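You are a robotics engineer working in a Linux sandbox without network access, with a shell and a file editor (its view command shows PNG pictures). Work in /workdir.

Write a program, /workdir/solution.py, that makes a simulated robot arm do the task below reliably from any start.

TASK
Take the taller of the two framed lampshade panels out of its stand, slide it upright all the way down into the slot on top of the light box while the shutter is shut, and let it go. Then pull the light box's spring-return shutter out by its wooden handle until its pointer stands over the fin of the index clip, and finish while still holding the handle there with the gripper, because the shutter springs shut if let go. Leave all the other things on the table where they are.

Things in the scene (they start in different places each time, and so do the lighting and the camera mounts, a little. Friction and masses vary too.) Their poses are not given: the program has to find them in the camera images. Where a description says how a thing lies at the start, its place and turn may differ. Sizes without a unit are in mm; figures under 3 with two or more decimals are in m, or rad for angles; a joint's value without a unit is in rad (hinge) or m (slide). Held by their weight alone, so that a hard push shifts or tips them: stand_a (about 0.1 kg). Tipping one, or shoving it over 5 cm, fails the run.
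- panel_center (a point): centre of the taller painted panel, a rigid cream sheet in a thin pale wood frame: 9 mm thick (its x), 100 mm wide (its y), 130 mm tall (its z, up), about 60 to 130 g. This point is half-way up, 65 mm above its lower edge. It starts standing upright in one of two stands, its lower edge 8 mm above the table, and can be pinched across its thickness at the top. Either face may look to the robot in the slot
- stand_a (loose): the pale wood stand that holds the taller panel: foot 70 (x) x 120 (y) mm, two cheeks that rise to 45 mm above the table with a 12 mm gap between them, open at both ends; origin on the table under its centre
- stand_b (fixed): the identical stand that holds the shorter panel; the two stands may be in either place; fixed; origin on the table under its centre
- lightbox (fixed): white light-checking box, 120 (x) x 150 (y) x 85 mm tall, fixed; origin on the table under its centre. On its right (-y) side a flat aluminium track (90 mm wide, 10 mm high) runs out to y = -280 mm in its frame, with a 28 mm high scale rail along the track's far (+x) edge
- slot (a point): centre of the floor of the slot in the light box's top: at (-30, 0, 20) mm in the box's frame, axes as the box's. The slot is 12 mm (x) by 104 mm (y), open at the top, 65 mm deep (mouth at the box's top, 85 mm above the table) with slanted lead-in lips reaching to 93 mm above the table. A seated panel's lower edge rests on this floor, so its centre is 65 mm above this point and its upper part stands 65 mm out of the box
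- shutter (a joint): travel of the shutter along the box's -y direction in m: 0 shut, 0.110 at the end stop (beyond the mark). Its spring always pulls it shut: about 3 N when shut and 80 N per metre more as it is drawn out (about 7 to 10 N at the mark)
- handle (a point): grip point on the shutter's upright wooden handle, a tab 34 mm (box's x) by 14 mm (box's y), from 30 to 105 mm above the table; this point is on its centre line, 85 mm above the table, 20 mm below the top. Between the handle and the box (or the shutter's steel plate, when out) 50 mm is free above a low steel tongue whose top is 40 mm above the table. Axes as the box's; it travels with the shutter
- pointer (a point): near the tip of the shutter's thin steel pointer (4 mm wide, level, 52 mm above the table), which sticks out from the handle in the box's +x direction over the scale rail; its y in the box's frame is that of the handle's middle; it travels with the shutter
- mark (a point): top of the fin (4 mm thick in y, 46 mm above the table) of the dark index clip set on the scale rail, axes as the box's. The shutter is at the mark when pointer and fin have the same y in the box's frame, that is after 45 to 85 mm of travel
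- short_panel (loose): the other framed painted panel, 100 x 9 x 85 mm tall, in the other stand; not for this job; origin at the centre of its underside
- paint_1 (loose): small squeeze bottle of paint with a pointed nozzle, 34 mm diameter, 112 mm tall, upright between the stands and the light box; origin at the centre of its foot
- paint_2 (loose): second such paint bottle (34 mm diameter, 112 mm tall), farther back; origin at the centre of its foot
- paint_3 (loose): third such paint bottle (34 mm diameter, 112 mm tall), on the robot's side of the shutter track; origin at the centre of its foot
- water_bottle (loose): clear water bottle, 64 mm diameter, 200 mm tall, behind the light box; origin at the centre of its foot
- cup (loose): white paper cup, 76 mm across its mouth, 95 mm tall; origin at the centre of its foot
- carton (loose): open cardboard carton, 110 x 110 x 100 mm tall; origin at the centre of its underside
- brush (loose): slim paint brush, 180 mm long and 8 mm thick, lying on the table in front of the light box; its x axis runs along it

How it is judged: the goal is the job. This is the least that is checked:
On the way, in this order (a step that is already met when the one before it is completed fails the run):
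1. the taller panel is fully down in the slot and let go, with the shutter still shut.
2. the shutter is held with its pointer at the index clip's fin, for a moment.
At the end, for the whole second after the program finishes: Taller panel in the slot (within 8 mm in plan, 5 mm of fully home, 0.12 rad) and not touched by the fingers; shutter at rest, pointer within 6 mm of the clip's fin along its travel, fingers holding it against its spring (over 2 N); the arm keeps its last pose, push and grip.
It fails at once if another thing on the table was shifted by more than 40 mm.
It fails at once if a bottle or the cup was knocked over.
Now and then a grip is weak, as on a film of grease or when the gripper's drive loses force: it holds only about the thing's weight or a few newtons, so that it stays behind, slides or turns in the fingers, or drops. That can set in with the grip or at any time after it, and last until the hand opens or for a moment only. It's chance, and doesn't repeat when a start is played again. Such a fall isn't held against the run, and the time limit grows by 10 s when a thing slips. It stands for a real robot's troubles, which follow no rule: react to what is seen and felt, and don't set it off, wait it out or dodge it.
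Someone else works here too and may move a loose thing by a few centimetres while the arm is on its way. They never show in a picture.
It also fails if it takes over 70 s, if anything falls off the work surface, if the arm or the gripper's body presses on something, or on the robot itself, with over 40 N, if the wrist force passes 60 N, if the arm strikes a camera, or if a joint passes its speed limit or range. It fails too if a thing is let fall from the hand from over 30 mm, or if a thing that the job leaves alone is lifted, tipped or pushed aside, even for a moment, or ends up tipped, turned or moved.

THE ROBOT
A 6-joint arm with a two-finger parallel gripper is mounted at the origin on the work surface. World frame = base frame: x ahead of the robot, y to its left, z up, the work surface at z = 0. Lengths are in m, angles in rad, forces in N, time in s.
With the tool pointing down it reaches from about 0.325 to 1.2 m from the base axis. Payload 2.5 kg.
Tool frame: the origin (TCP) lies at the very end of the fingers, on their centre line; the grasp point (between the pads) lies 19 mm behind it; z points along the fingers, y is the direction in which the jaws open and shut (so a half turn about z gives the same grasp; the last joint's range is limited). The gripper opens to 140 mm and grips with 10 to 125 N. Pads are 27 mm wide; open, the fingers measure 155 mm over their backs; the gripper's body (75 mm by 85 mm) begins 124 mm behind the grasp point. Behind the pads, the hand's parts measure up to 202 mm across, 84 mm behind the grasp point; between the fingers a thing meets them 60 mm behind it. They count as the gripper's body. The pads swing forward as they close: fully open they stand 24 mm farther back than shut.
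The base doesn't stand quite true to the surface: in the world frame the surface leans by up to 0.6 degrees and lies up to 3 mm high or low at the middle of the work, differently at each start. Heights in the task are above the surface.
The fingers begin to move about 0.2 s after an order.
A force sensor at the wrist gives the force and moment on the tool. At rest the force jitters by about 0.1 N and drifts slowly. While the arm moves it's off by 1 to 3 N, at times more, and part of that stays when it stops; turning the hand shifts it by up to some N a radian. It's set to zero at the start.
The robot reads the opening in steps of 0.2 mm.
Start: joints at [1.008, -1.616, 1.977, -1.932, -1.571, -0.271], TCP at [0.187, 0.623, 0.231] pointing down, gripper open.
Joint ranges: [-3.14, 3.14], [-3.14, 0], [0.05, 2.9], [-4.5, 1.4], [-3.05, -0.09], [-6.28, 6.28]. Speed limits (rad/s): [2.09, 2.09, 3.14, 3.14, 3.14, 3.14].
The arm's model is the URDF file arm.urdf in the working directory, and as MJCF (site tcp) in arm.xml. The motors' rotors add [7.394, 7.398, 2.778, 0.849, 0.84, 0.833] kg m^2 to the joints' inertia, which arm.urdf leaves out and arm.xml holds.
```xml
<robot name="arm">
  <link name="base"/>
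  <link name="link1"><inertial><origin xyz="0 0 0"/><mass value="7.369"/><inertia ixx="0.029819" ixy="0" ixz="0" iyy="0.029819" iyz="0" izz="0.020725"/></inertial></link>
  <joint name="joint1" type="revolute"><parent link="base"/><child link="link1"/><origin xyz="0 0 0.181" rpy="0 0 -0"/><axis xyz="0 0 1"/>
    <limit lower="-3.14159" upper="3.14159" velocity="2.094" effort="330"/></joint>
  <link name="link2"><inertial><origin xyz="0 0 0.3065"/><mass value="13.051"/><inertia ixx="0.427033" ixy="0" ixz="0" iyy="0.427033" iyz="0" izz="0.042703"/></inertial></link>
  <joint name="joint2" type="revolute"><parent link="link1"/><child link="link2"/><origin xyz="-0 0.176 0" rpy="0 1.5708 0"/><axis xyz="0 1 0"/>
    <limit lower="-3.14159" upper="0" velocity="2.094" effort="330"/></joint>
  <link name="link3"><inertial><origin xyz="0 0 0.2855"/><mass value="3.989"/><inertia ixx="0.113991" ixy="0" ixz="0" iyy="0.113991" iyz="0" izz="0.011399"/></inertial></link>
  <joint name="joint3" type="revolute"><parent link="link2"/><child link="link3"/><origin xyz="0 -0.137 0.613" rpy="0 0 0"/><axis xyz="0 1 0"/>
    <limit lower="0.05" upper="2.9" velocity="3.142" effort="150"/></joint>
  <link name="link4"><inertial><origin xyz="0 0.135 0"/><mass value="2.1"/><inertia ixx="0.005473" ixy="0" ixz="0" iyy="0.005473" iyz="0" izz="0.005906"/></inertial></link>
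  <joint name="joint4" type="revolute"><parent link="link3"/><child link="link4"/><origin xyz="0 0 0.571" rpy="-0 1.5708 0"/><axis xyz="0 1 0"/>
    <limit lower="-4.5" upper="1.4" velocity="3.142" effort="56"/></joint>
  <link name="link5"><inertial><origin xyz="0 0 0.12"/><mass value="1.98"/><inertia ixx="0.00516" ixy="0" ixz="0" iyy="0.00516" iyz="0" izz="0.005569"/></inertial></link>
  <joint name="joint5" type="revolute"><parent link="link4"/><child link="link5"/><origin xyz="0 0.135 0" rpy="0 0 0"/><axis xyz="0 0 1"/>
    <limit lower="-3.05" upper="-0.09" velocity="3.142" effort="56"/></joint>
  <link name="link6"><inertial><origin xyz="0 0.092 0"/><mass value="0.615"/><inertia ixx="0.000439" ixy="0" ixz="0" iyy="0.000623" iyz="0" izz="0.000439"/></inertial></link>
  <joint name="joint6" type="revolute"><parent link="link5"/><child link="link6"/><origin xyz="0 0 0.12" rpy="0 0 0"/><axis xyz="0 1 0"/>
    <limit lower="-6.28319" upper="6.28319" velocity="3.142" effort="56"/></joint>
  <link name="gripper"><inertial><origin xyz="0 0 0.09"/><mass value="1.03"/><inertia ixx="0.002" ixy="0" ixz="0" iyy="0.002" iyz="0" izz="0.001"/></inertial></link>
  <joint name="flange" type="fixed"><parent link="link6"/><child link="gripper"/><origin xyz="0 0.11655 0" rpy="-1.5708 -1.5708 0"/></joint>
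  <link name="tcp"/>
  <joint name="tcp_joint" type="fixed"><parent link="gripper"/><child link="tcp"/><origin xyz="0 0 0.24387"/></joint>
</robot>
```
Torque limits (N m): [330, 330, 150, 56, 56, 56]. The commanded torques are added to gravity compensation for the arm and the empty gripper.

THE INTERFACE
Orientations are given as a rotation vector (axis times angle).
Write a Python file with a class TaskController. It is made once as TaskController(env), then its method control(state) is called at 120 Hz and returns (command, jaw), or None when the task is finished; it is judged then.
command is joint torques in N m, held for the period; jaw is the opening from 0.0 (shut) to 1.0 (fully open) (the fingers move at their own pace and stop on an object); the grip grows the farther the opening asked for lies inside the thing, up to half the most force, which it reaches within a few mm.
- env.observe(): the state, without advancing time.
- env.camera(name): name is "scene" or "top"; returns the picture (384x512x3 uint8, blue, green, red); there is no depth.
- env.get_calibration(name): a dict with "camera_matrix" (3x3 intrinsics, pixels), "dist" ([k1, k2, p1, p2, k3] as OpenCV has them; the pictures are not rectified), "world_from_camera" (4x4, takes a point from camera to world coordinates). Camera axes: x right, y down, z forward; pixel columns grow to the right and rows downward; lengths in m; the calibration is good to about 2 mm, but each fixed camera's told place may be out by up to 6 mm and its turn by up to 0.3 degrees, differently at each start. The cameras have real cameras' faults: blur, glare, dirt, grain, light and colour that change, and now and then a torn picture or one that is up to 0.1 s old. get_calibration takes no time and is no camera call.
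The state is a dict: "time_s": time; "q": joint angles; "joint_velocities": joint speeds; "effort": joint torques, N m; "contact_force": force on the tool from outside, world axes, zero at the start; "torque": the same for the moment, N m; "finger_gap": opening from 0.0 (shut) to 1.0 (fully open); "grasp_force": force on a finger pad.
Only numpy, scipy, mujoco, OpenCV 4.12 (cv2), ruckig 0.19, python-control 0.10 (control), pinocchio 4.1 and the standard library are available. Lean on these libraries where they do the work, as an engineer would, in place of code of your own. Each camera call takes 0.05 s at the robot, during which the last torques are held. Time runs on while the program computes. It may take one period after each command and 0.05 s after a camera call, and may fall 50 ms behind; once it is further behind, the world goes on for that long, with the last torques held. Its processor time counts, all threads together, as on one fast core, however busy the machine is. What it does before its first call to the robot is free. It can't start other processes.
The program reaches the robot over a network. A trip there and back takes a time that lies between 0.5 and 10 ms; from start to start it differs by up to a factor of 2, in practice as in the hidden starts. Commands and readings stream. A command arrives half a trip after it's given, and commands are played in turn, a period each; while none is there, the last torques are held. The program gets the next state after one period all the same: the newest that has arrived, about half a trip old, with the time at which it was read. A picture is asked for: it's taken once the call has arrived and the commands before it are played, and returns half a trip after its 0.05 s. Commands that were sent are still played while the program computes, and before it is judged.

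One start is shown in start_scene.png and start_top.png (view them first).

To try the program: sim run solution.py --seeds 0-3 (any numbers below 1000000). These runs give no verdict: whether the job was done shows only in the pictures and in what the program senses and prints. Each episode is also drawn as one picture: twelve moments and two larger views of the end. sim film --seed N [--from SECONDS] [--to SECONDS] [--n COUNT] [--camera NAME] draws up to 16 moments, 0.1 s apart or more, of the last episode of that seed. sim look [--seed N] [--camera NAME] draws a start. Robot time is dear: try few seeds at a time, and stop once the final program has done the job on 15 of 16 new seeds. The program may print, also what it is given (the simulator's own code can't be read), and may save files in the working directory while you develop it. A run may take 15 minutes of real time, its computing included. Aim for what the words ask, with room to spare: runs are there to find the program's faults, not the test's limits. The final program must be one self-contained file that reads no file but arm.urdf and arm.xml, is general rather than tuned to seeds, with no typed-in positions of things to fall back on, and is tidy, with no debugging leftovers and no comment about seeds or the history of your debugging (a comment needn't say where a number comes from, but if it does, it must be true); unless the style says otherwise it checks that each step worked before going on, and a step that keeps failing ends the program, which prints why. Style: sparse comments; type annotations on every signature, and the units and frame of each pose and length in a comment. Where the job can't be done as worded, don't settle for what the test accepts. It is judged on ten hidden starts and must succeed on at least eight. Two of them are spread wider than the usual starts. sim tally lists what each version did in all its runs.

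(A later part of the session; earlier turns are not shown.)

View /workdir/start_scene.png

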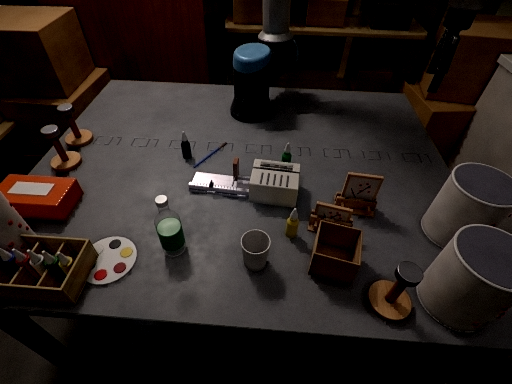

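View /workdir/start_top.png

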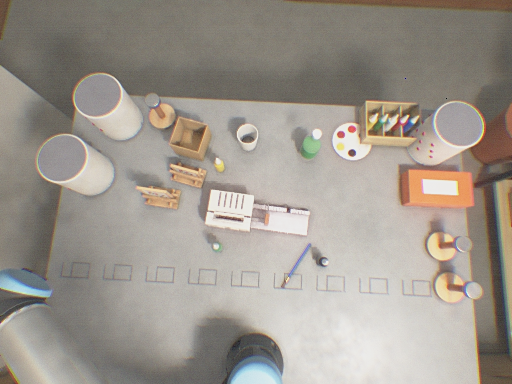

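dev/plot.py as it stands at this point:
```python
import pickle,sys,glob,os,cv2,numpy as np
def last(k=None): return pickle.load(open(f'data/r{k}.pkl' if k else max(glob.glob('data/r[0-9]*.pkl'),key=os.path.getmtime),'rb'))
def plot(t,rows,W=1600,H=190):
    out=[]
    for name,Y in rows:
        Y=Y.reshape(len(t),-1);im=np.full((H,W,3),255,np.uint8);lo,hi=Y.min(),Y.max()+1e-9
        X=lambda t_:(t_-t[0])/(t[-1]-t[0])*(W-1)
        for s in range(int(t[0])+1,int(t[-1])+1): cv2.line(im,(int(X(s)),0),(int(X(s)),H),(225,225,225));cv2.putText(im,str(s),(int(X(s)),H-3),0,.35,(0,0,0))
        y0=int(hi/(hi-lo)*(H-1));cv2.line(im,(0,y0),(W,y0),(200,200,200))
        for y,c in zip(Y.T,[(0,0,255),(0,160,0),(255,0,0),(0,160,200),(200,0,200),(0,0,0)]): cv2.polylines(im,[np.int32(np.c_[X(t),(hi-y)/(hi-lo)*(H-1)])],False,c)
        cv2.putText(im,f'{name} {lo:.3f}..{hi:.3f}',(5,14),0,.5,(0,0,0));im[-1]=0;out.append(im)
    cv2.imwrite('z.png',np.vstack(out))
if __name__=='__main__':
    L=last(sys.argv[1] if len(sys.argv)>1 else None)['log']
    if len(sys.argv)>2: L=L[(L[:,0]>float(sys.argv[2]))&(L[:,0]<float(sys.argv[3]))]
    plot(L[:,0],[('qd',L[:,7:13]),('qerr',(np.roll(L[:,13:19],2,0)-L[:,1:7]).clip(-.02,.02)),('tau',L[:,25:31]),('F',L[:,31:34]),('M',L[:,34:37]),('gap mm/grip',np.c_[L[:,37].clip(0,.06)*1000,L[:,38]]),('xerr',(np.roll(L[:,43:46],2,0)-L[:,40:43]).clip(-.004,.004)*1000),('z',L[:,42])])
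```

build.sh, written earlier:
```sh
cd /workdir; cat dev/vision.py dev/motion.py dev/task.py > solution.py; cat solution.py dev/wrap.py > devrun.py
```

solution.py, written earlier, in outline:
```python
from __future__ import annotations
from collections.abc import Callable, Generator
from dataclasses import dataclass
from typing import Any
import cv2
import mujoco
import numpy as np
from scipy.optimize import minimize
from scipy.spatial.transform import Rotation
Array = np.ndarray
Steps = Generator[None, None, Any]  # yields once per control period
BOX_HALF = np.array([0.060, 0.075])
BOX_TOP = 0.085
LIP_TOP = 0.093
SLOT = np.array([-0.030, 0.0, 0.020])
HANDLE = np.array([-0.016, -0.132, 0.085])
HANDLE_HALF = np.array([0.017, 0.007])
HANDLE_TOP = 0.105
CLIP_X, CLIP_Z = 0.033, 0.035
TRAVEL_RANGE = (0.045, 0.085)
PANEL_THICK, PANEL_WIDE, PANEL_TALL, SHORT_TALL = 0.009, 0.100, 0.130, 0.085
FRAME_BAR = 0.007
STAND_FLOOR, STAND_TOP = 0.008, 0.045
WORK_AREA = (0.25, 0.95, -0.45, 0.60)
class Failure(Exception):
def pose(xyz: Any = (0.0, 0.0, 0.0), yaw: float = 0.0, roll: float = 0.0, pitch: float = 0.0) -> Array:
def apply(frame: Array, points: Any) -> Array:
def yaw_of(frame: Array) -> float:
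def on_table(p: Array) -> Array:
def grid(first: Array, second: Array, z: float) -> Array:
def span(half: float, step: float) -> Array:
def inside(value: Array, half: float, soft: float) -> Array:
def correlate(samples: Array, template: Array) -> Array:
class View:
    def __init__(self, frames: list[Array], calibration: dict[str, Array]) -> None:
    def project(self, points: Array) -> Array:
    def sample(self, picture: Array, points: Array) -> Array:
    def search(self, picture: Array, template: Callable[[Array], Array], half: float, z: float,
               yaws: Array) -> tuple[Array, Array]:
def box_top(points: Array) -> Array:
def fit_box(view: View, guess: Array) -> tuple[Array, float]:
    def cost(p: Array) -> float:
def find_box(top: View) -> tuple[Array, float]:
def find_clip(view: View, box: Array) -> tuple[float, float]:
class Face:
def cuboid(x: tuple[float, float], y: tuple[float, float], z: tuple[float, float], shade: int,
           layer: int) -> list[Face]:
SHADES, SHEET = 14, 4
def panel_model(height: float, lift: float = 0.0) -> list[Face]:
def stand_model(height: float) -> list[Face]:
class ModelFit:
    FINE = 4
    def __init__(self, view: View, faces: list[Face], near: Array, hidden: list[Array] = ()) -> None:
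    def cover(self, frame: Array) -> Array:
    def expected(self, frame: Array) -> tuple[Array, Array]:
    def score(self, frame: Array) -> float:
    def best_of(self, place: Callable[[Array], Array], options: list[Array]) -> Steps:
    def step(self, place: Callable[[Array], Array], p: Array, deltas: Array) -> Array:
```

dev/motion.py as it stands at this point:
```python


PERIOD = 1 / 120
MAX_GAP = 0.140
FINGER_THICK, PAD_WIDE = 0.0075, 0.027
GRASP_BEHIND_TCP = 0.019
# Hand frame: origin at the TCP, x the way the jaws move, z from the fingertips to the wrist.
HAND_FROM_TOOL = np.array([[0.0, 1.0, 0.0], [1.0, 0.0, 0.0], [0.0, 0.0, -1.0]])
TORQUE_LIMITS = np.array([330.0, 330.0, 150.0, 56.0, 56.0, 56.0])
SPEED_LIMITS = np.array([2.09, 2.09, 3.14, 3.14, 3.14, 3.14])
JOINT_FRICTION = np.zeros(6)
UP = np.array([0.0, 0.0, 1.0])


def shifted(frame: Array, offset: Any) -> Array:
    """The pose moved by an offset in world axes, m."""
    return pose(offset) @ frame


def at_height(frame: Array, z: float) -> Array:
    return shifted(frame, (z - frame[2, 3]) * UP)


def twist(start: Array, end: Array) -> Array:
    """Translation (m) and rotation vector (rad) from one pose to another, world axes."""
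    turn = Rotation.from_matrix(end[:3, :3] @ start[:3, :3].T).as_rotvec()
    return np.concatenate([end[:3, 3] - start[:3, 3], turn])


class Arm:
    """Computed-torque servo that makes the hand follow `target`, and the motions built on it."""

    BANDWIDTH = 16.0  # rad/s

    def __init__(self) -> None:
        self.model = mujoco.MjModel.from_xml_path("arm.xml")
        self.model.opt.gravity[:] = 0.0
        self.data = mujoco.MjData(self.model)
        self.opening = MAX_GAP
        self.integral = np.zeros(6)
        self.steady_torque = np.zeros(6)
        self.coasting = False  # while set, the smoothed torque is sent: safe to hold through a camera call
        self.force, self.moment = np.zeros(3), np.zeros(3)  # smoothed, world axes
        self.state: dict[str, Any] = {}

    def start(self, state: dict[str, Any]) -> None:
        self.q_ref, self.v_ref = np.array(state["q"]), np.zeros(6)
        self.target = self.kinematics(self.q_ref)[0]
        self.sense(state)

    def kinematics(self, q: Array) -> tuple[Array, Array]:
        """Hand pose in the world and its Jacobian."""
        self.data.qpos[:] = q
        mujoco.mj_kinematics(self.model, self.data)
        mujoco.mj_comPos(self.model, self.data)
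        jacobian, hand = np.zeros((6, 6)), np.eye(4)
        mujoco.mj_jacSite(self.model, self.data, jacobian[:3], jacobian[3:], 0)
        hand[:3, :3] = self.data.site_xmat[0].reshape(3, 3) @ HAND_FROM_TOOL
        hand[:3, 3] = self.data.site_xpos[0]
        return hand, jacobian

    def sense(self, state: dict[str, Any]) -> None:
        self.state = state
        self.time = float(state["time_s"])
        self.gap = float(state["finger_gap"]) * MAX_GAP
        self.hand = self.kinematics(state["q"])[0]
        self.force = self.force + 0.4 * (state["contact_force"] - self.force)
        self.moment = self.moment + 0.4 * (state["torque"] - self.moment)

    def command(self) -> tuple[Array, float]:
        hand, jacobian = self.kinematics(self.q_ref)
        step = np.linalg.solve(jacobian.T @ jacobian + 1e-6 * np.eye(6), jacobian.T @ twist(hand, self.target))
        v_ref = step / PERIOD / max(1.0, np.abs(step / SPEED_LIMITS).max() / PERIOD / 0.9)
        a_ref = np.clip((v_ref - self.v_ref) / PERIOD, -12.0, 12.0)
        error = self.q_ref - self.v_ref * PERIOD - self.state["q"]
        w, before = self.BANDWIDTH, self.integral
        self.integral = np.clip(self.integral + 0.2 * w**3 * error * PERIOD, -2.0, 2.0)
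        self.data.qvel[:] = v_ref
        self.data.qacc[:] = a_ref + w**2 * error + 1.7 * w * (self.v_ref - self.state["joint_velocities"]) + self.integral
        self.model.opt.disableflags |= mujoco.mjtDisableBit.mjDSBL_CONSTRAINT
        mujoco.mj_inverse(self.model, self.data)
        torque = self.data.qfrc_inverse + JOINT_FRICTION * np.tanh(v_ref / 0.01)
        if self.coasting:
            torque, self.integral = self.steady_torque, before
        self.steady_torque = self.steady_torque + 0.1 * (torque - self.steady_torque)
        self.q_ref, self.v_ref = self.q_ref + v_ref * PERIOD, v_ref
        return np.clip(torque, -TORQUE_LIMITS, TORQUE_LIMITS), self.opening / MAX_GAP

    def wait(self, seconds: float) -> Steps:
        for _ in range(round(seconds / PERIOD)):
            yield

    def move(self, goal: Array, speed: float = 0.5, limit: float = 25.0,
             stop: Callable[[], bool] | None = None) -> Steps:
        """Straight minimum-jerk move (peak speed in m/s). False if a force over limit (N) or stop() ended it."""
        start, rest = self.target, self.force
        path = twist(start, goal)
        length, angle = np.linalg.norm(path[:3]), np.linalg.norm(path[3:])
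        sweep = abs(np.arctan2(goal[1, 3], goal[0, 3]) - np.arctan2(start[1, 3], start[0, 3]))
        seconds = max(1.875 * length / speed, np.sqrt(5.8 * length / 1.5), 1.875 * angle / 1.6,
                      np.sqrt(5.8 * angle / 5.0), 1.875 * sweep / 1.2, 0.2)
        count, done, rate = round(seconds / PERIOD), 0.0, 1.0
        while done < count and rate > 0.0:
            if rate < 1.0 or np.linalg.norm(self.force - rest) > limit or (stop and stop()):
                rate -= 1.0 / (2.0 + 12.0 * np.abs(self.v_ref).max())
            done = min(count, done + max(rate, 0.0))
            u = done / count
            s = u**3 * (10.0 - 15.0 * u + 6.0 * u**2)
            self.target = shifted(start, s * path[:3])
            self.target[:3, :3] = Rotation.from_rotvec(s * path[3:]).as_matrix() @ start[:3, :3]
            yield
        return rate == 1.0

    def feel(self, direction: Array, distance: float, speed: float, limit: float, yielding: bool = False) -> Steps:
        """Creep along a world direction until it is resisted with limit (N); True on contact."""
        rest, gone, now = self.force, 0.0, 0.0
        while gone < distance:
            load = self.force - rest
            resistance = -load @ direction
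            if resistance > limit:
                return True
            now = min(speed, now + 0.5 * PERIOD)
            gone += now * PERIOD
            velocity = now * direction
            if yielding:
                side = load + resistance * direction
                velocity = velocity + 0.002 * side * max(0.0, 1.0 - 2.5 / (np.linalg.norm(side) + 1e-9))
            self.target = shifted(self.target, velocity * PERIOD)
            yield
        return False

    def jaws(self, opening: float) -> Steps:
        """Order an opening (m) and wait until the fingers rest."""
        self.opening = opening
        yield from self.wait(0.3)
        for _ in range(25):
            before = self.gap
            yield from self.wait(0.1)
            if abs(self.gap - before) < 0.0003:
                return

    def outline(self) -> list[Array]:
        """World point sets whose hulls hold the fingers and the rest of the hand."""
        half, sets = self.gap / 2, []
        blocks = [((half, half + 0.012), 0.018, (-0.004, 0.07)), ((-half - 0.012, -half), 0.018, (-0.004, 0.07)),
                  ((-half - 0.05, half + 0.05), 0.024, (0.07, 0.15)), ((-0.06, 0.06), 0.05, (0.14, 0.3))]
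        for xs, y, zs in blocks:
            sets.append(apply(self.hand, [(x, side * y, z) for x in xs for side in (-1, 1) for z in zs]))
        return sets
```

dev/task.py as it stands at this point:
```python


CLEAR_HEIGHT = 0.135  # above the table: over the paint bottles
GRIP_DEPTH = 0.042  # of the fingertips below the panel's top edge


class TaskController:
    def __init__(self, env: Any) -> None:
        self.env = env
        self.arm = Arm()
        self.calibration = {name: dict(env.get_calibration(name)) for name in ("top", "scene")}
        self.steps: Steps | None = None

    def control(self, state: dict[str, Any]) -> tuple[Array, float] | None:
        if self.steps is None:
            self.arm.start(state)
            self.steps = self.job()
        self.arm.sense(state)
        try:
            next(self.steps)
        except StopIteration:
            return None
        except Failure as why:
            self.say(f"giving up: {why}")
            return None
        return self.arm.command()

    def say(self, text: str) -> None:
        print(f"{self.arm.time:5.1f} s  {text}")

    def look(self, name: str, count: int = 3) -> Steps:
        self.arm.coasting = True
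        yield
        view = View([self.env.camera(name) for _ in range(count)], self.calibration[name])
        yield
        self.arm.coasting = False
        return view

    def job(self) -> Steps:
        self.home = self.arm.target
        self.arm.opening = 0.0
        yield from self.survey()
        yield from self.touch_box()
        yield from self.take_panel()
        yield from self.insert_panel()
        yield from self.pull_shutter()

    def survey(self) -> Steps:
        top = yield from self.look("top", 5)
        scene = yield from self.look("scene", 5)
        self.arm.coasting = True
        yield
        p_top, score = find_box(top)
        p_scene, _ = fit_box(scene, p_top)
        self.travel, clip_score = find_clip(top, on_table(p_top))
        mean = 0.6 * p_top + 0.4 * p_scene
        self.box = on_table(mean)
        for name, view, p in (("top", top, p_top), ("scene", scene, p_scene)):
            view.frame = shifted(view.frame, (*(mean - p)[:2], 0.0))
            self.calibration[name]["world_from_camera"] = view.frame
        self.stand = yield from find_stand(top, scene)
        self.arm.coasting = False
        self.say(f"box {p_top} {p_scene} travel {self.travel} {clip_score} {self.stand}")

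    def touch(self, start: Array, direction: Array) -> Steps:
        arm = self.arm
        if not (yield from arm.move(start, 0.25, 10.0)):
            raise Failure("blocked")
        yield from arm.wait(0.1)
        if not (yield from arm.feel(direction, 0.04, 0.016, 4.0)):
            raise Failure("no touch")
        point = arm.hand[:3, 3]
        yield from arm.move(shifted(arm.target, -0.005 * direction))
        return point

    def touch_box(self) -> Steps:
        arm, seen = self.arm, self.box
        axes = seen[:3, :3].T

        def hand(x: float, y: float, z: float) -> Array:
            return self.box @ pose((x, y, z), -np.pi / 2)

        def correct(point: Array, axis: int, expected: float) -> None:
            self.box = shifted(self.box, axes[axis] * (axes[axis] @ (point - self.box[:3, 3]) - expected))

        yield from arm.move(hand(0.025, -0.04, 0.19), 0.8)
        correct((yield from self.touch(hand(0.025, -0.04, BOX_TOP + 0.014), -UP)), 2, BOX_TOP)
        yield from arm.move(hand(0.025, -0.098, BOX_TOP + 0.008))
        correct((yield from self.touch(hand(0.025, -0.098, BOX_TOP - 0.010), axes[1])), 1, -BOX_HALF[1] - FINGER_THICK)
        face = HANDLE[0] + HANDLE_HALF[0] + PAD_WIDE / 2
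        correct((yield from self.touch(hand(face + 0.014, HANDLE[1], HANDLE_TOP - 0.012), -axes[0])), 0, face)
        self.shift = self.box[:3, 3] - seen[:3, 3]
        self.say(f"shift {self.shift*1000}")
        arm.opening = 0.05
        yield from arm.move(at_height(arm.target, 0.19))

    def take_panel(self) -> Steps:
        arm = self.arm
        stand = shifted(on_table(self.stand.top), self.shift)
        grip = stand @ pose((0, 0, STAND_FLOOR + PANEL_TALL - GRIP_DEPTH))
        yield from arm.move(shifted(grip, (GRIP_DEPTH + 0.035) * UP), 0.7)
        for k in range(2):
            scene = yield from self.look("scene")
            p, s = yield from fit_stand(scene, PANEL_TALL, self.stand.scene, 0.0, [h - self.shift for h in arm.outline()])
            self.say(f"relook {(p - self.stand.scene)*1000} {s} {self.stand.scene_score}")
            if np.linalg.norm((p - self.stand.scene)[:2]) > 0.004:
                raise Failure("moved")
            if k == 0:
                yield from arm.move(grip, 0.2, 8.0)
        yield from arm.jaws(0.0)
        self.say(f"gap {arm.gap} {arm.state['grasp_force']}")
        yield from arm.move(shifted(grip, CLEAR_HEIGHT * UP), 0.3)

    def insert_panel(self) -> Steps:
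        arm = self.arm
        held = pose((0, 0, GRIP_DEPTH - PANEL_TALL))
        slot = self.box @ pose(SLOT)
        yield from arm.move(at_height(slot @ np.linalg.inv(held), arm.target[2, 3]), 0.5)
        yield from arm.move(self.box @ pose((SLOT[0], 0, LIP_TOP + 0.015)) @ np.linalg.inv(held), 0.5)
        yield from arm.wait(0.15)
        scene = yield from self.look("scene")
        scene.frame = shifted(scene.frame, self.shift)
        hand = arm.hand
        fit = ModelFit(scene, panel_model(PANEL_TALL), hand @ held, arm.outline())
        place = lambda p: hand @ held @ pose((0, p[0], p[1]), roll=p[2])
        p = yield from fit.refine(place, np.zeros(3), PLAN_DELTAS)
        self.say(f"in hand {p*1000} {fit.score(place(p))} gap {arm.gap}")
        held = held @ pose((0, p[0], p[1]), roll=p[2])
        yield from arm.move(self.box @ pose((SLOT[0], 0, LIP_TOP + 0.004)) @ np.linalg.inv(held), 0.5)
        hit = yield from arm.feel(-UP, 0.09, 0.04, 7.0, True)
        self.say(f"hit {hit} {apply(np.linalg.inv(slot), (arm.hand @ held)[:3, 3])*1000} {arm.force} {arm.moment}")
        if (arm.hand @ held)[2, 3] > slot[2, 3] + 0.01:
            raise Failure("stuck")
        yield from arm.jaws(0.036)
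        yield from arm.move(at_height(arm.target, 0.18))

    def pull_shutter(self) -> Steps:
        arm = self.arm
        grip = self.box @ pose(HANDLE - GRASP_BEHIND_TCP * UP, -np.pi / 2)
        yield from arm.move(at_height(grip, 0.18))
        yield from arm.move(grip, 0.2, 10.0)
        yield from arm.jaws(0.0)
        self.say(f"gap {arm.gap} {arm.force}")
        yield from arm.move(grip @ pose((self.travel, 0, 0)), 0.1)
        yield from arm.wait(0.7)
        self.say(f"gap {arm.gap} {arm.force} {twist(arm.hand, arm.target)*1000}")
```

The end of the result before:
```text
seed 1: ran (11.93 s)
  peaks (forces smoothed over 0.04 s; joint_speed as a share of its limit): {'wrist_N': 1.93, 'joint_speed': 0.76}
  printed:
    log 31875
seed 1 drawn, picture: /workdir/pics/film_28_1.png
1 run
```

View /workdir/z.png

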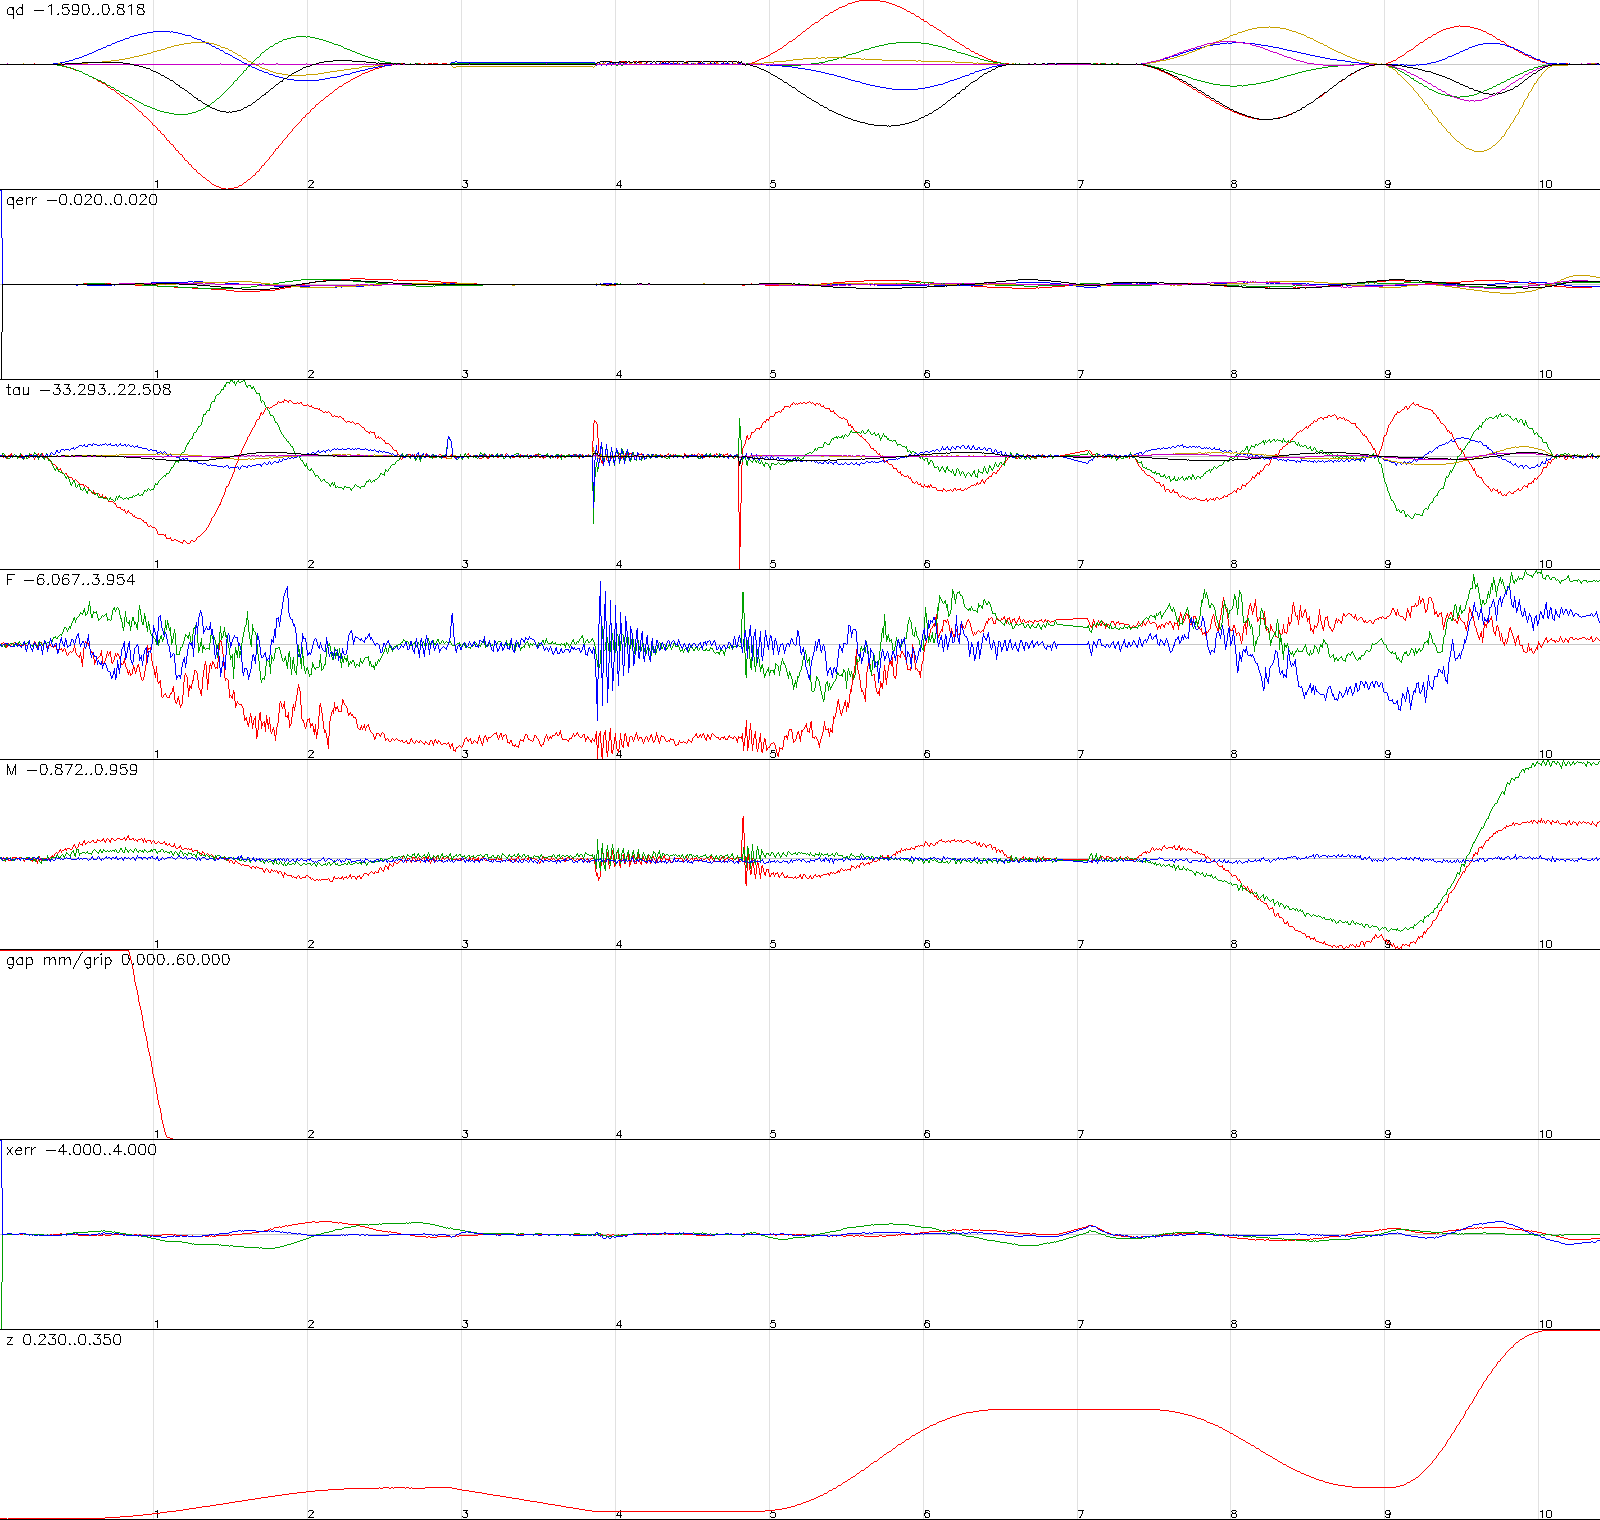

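```bash
cd /workdir; python - <<'E'
s=open('dev/motion.py').read()
s=s.replace("BANDWIDTH = 16.0","BANDWIDTH = 13.0").replace("JOINT_FRICTION = np.zeros(6)\n","").replace("-2.0, 2.0)","-8.0, 8.0)")
s=s.replace("""        torque = self.data.qfrc_inverse + JOINT_FRICTION * np.tanh(v_ref / 0.01)
""","""        self.recent = np.vstack([self.recent[1:], self.data.qfrc_inverse])
        torque = self.NOTCH @ self.recent
""").replace("  # rad/s\n","  # rad/s\n    NOTCH = np.array([0.42, 0.16, 0.42])  # keeps the arm's 30 Hz resonance out of the loop\n")
s=s.replace("        self.steady_torque = np.zeros(6)\n","        self.recent = np.zeros((3, 6))\n        self.steady_torque = np.zeros(6)\n")
s=s.replace("error = self.q_ref - self.v_ref * PERIOD -","error = self.q_ref - 2 * self.v_ref * PERIOD -")
s=s.replace("""        rest, gone, now = self.force, 0.0, 0.0
        while gone < distance:""","""        rest, gone, now, touched = self.force, 0.0, 0.0, False
        while now > 0.0 or not (touched or gone >= distance):""").replace("""            if resistance > limit:
                return True
            now = min(speed, now + 0.5 * PERIOD)
""","""            touched = touched or resistance > limit
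            now = float(np.clip(now + (-0.6 if touched or gone >= distance else 0.3) * PERIOD, 0.0, speed))
""").replace("            yield\n        return False","            yield\n        return touched")
open('dev/motion.py','w').write(s)
E
sh dev/build.sh; sim run devrun.py --seeds 1; python dev/plot.py
```

View /workdir/z.png

```text
seed 1: ran (19.42 s, 0.09 s of it while the program computed)
  peaks (forces smoothed over 0.04 s; joint_speed as a share of its limit): {'wrist_N': 13.2, 'joint_speed': 0.74}
  printed:
      2.5 s  box [ 0.495 -0.051  0.175] [ 0.507 -0.06   0.18 ] travel 0.06400000000000003 0.9793939216711671 Sighting(top=array([0.608, 0.258, 0.183]), scene=array([0.606, 0.255, 0.181]), scene_score=0.4701252579689026)
     10.2 s  shift [ 1.229 -6.151  0.254]
     12.8 s  relook [-0.029 -0.367  4.355] 0.5589897036552429 0.4701252579689026
     13.8 s  relook [ 1.14  -0.458 10.168] 0.5411199331283569 0.4701252579689026
     14.3 s  gap 0.007476 61.08739256858826
     17.2 s  in hand [ -3.106   3.3   -21.112] 0.7021684646606445 gap 0.007476
     17.9 s  hit True [ 1.647 -1.308 65.803] [1.934 2.091 3.58 ] [ 0.425  0.061 -0.019]
     17.9 s  giving up: stuck
    log 31875
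seed 1 drawn, picture: /workdir/pics/film_29_1.png
1 run
```

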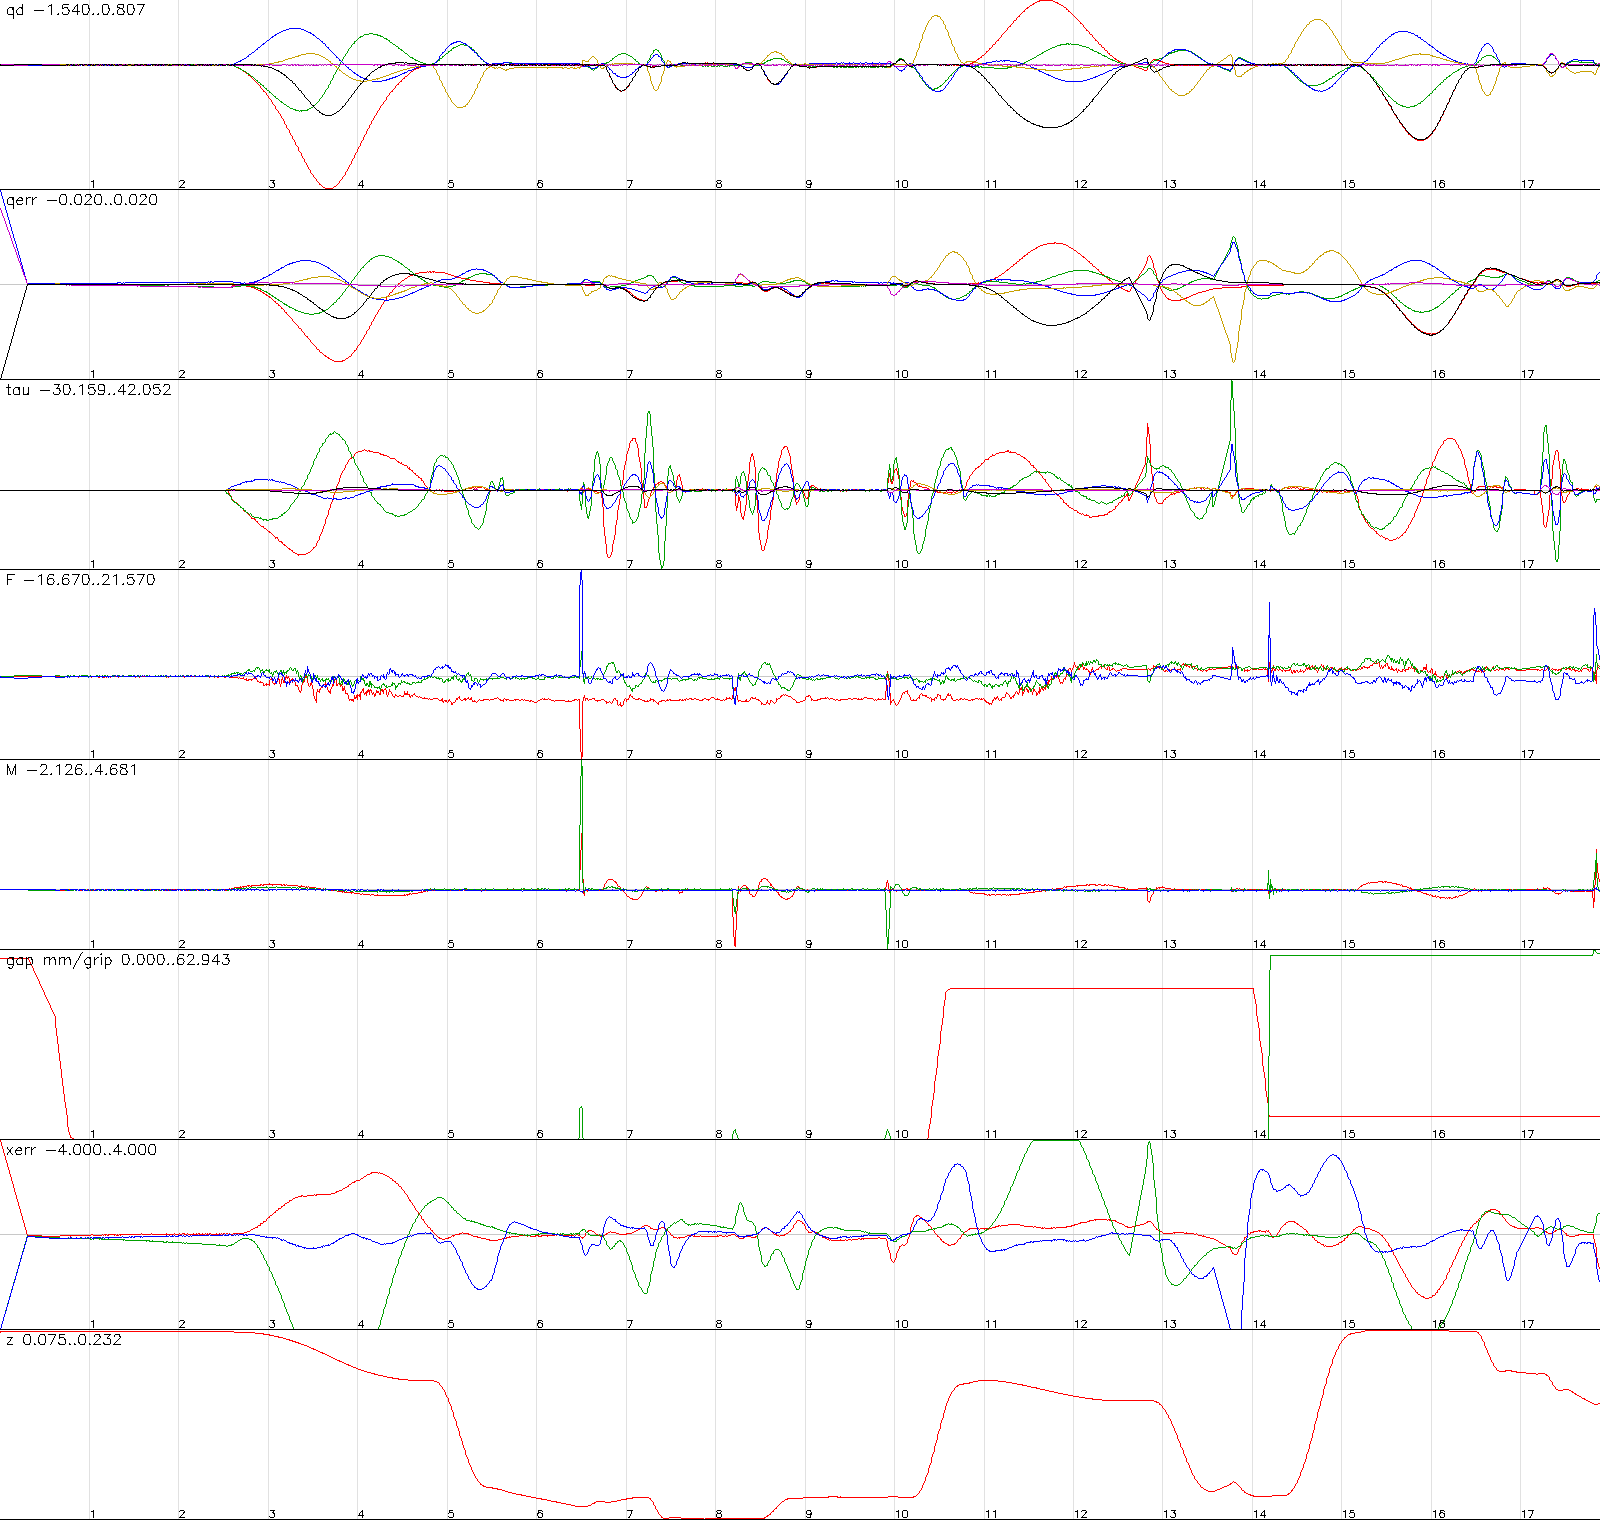

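```bash
cd /workdir; python - <<'E'
s=open('dev/motion.py').read()
a=s.index("        w, before =");b=s.index("        self.q_ref, self.v_ref = self.q_ref + v_ref")
s=s[:a]+'''        w = self.GENTLE_BANDWIDTH if self.gentle else self.BANDWIDTH
        self.integral = np.clip(self.integral + 0.25 * w**3 * error * PERIOD, -8.0, 8.0)
        damping = 1.7 * w * (self.v_ref - self.state["joint_velocities"])
        self.data.qvel[:] = v_ref
        self.data.qacc[:] = a_ref + w**2 * error + damping + self.integral
        mujoco.mj_inverse(self.model, self.data)
        self.recent = np.vstack([self.recent[1:], self.data.qfrc_inverse])
        torque = self.recent[-1] if self.gentle else self.NOTCH @ self.recent
'''+s[b:]
s=s.replace("        self.steady_torque = np.zeros(6)\n","").replace("self.coasting = False  # while set, the smoothed torque is sent: safe to hold through a camera call","self.gentle = False")
s=s.replace("  # rad/s\n","  # rad/s\n    GENTLE_BANDWIDTH = 6.0  # rad/s; stable with torques that are held through a camera call\n")
s=s.replace("        self.data = mujoco","        self.model.opt.disableflags |= mujoco.mjtDisableBit.mjDSBL_CONSTRAINT\n        self.data = mujoco")
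s=s.replace("    def move(",'''    def settle(self) -> Steps:
        yield from self.wait(0.1)
        for _ in range(round(0.8 / PERIOD)):
            off = np.linalg.norm(self.hand[:3, 3] - self.target[:3, 3])
            if off < 0.0004 and np.abs(self.state["joint_velocities"]).max() < 0.006:
                return
            yield

    def move(''').replace("length / 1.5)","length / 1.2)").replace("sweep / 1.2, 0.2)","sweep / 1.2, 0.25)")
open('dev/motion.py','w').write(s)
s=open('dev/task.py').read()
a=s.index("        self.arm.coasting = True");b=s.index("    def job(")
s=s[:a]+'''        yield from self.arm.settle()
        self.arm.gentle = True
        frames = []
        for _ in range(count):
            yield
            frames.append(self.env.camera(name))
        yield
        view = View(frames, self.calibration[name])
        self.arm.gentle = False
        return view

'''+s[b:]
s=s.replace("coasting","gentle").replace("        yield from arm.wait(0.15)\n","").replace("        yield from arm.wait(0.1)\n","        yield from arm.settle()\n").replace("0.016, 4.0","0.013, 3.5").replace("        hit = yield","        yield from arm.settle()\n        hit = yield").replace("        yield from arm.jaws(0.0)","        yield from arm.settle()\n        yield from arm.jaws(0.0)")
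open('dev/task.py','w').write(s)
E
cat > dev/pics.py <<'E'
import sys;sys.path[:0]=['.','dev']
from plot import *
import solution as S
def tiles(k):
    d=last(k);out=[];P=[p for p in d['pics'] if p[0]>2];G=[]
    for p in P:
        if G and p[0]-G[-1][-1][0]<.1 and p[1]==G[-1][-1][1]: G[-1].append(p)
        else: G.append([p])
    G.append([(99,'scene',im,G[-1][0][3]*0+S.pose(d['log'][-1,40:43]),0) for im in d['end']['scene']])
    G.append([(99,'top',im,G[-1][0][3],0) for im in d['end']['top']])
    for g in G:
        if not g: continue
        v=S.View([p[2] for p in g],d['cal0'][g[0][1]]);c=(v.project(g[0][3][:3,3]-[0,0,.02]).astype(int)-55).clip(0,[400,272])
        im=cv2.resize((np.sqrt(v.colour[c[1]:c[1]+110,c[0]:c[0]+110])*150).clip(0,255).astype(np.uint8),(400,400),interpolation=cv2.INTER_CUBIC);cv2.putText(im,'%s %.1f'%(k,g[0][0]),(3,14),0,.5,(0,0,255));out.append(im)
    return out
if __name__=='__main__':
    T=sum([tiles(k) for k in sys.argv[1:] or [None]],[]);T+=[0*T[0]]*(-len(T)%5)
    cv2.imwrite('y.png',np.vstack([np.hstack(T[i:i+5]) for i in range(0,len(T),5)]))
E
sh dev/build.sh; sim run devrun.py --seeds 1-2; python dev/plot.py 31875; python dev/pics.py $(ls data/r[0-9]* | tr -dc '0-9\n')
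```

View /workdir/z.png

View /workdir/y.png

```text
seed 1: ran (23.09 s, 0.11 s of it while the program computed)
  peaks (forces smoothed over 0.04 s; joint_speed as a share of its limit): {'wrist_N': 11.23, 'joint_speed': 0.74}
  printed:
      2.9 s  box [ 0.495 -0.051  0.176] [ 0.507 -0.06   0.181] travel 0.06400000000000003 0.979364043739671 Sighting(top=array([0.608, 0.258, 0.185]), scene=array([0.606, 0.254, 0.17 ]), scene_score=0.4861369729042053)
     12.1 s  shift [ 0.998 -6.083  0.209]
     15.3 s  relook [ 0.045 -0.135 12.41 ] 0.5649049282073975 0.4861369729042053
     16.8 s  relook [ 1.171 -0.107 18.864] 0.537743330001831 0.4861369729042053
     17.5 s  gap 0.007298 61.443647146224976
     20.6 s  in hand [-2.259 -1.152 -7.077] 0.7187725901603699 gap 0.007298
     21.6 s  hit True [ 1.574 -1.15  64.09 ] [1.932 1.638 0.311] [ 0.038 -0.047 -0.016]
     21.6 s  giving up: stuck
    log 31875
seed 2: ran (25.57 s, 0.11 s of it while the program computed)
  peaks (forces smoothed over 0.04 s; joint_speed as a share of its limit): {'wrist_N': 16.45, 'joint_speed': 0.78}
  printed:
      2.5 s  box [ 0.474 -0.108 -0.173] [ 0.473 -0.104 -0.165] travel 0.05375000000000001 0.9074047241453921 Sighting(top=array([0.529, 0.251, 0.294]), scene=array([0.524, 0.25 , 0.309]), scene_score=0.8616634011268616)
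     12.7 s  shift [-5.914 -2.928 -1.965]
     16.4 s  relook [0.358 0.158 2.55 ] 0.86463463306427 0.8616634011268616
     17.9 s  relook [0.352 0.335 6.737] 0.8640773296356201 0.8616634011268616
     18.6 s  gap 0.007476 61.16661787033081
     21.7 s  in hand [1.732 2.677 0.682] 0.7900919914245605 gap 0.007476
    ABORT force
    log 31796
seed 1 drawn, picture: /workdir/pics/film_31_1.png
seed 2 drawn, picture: /workdir/pics/film_31_2.png
2 run
```

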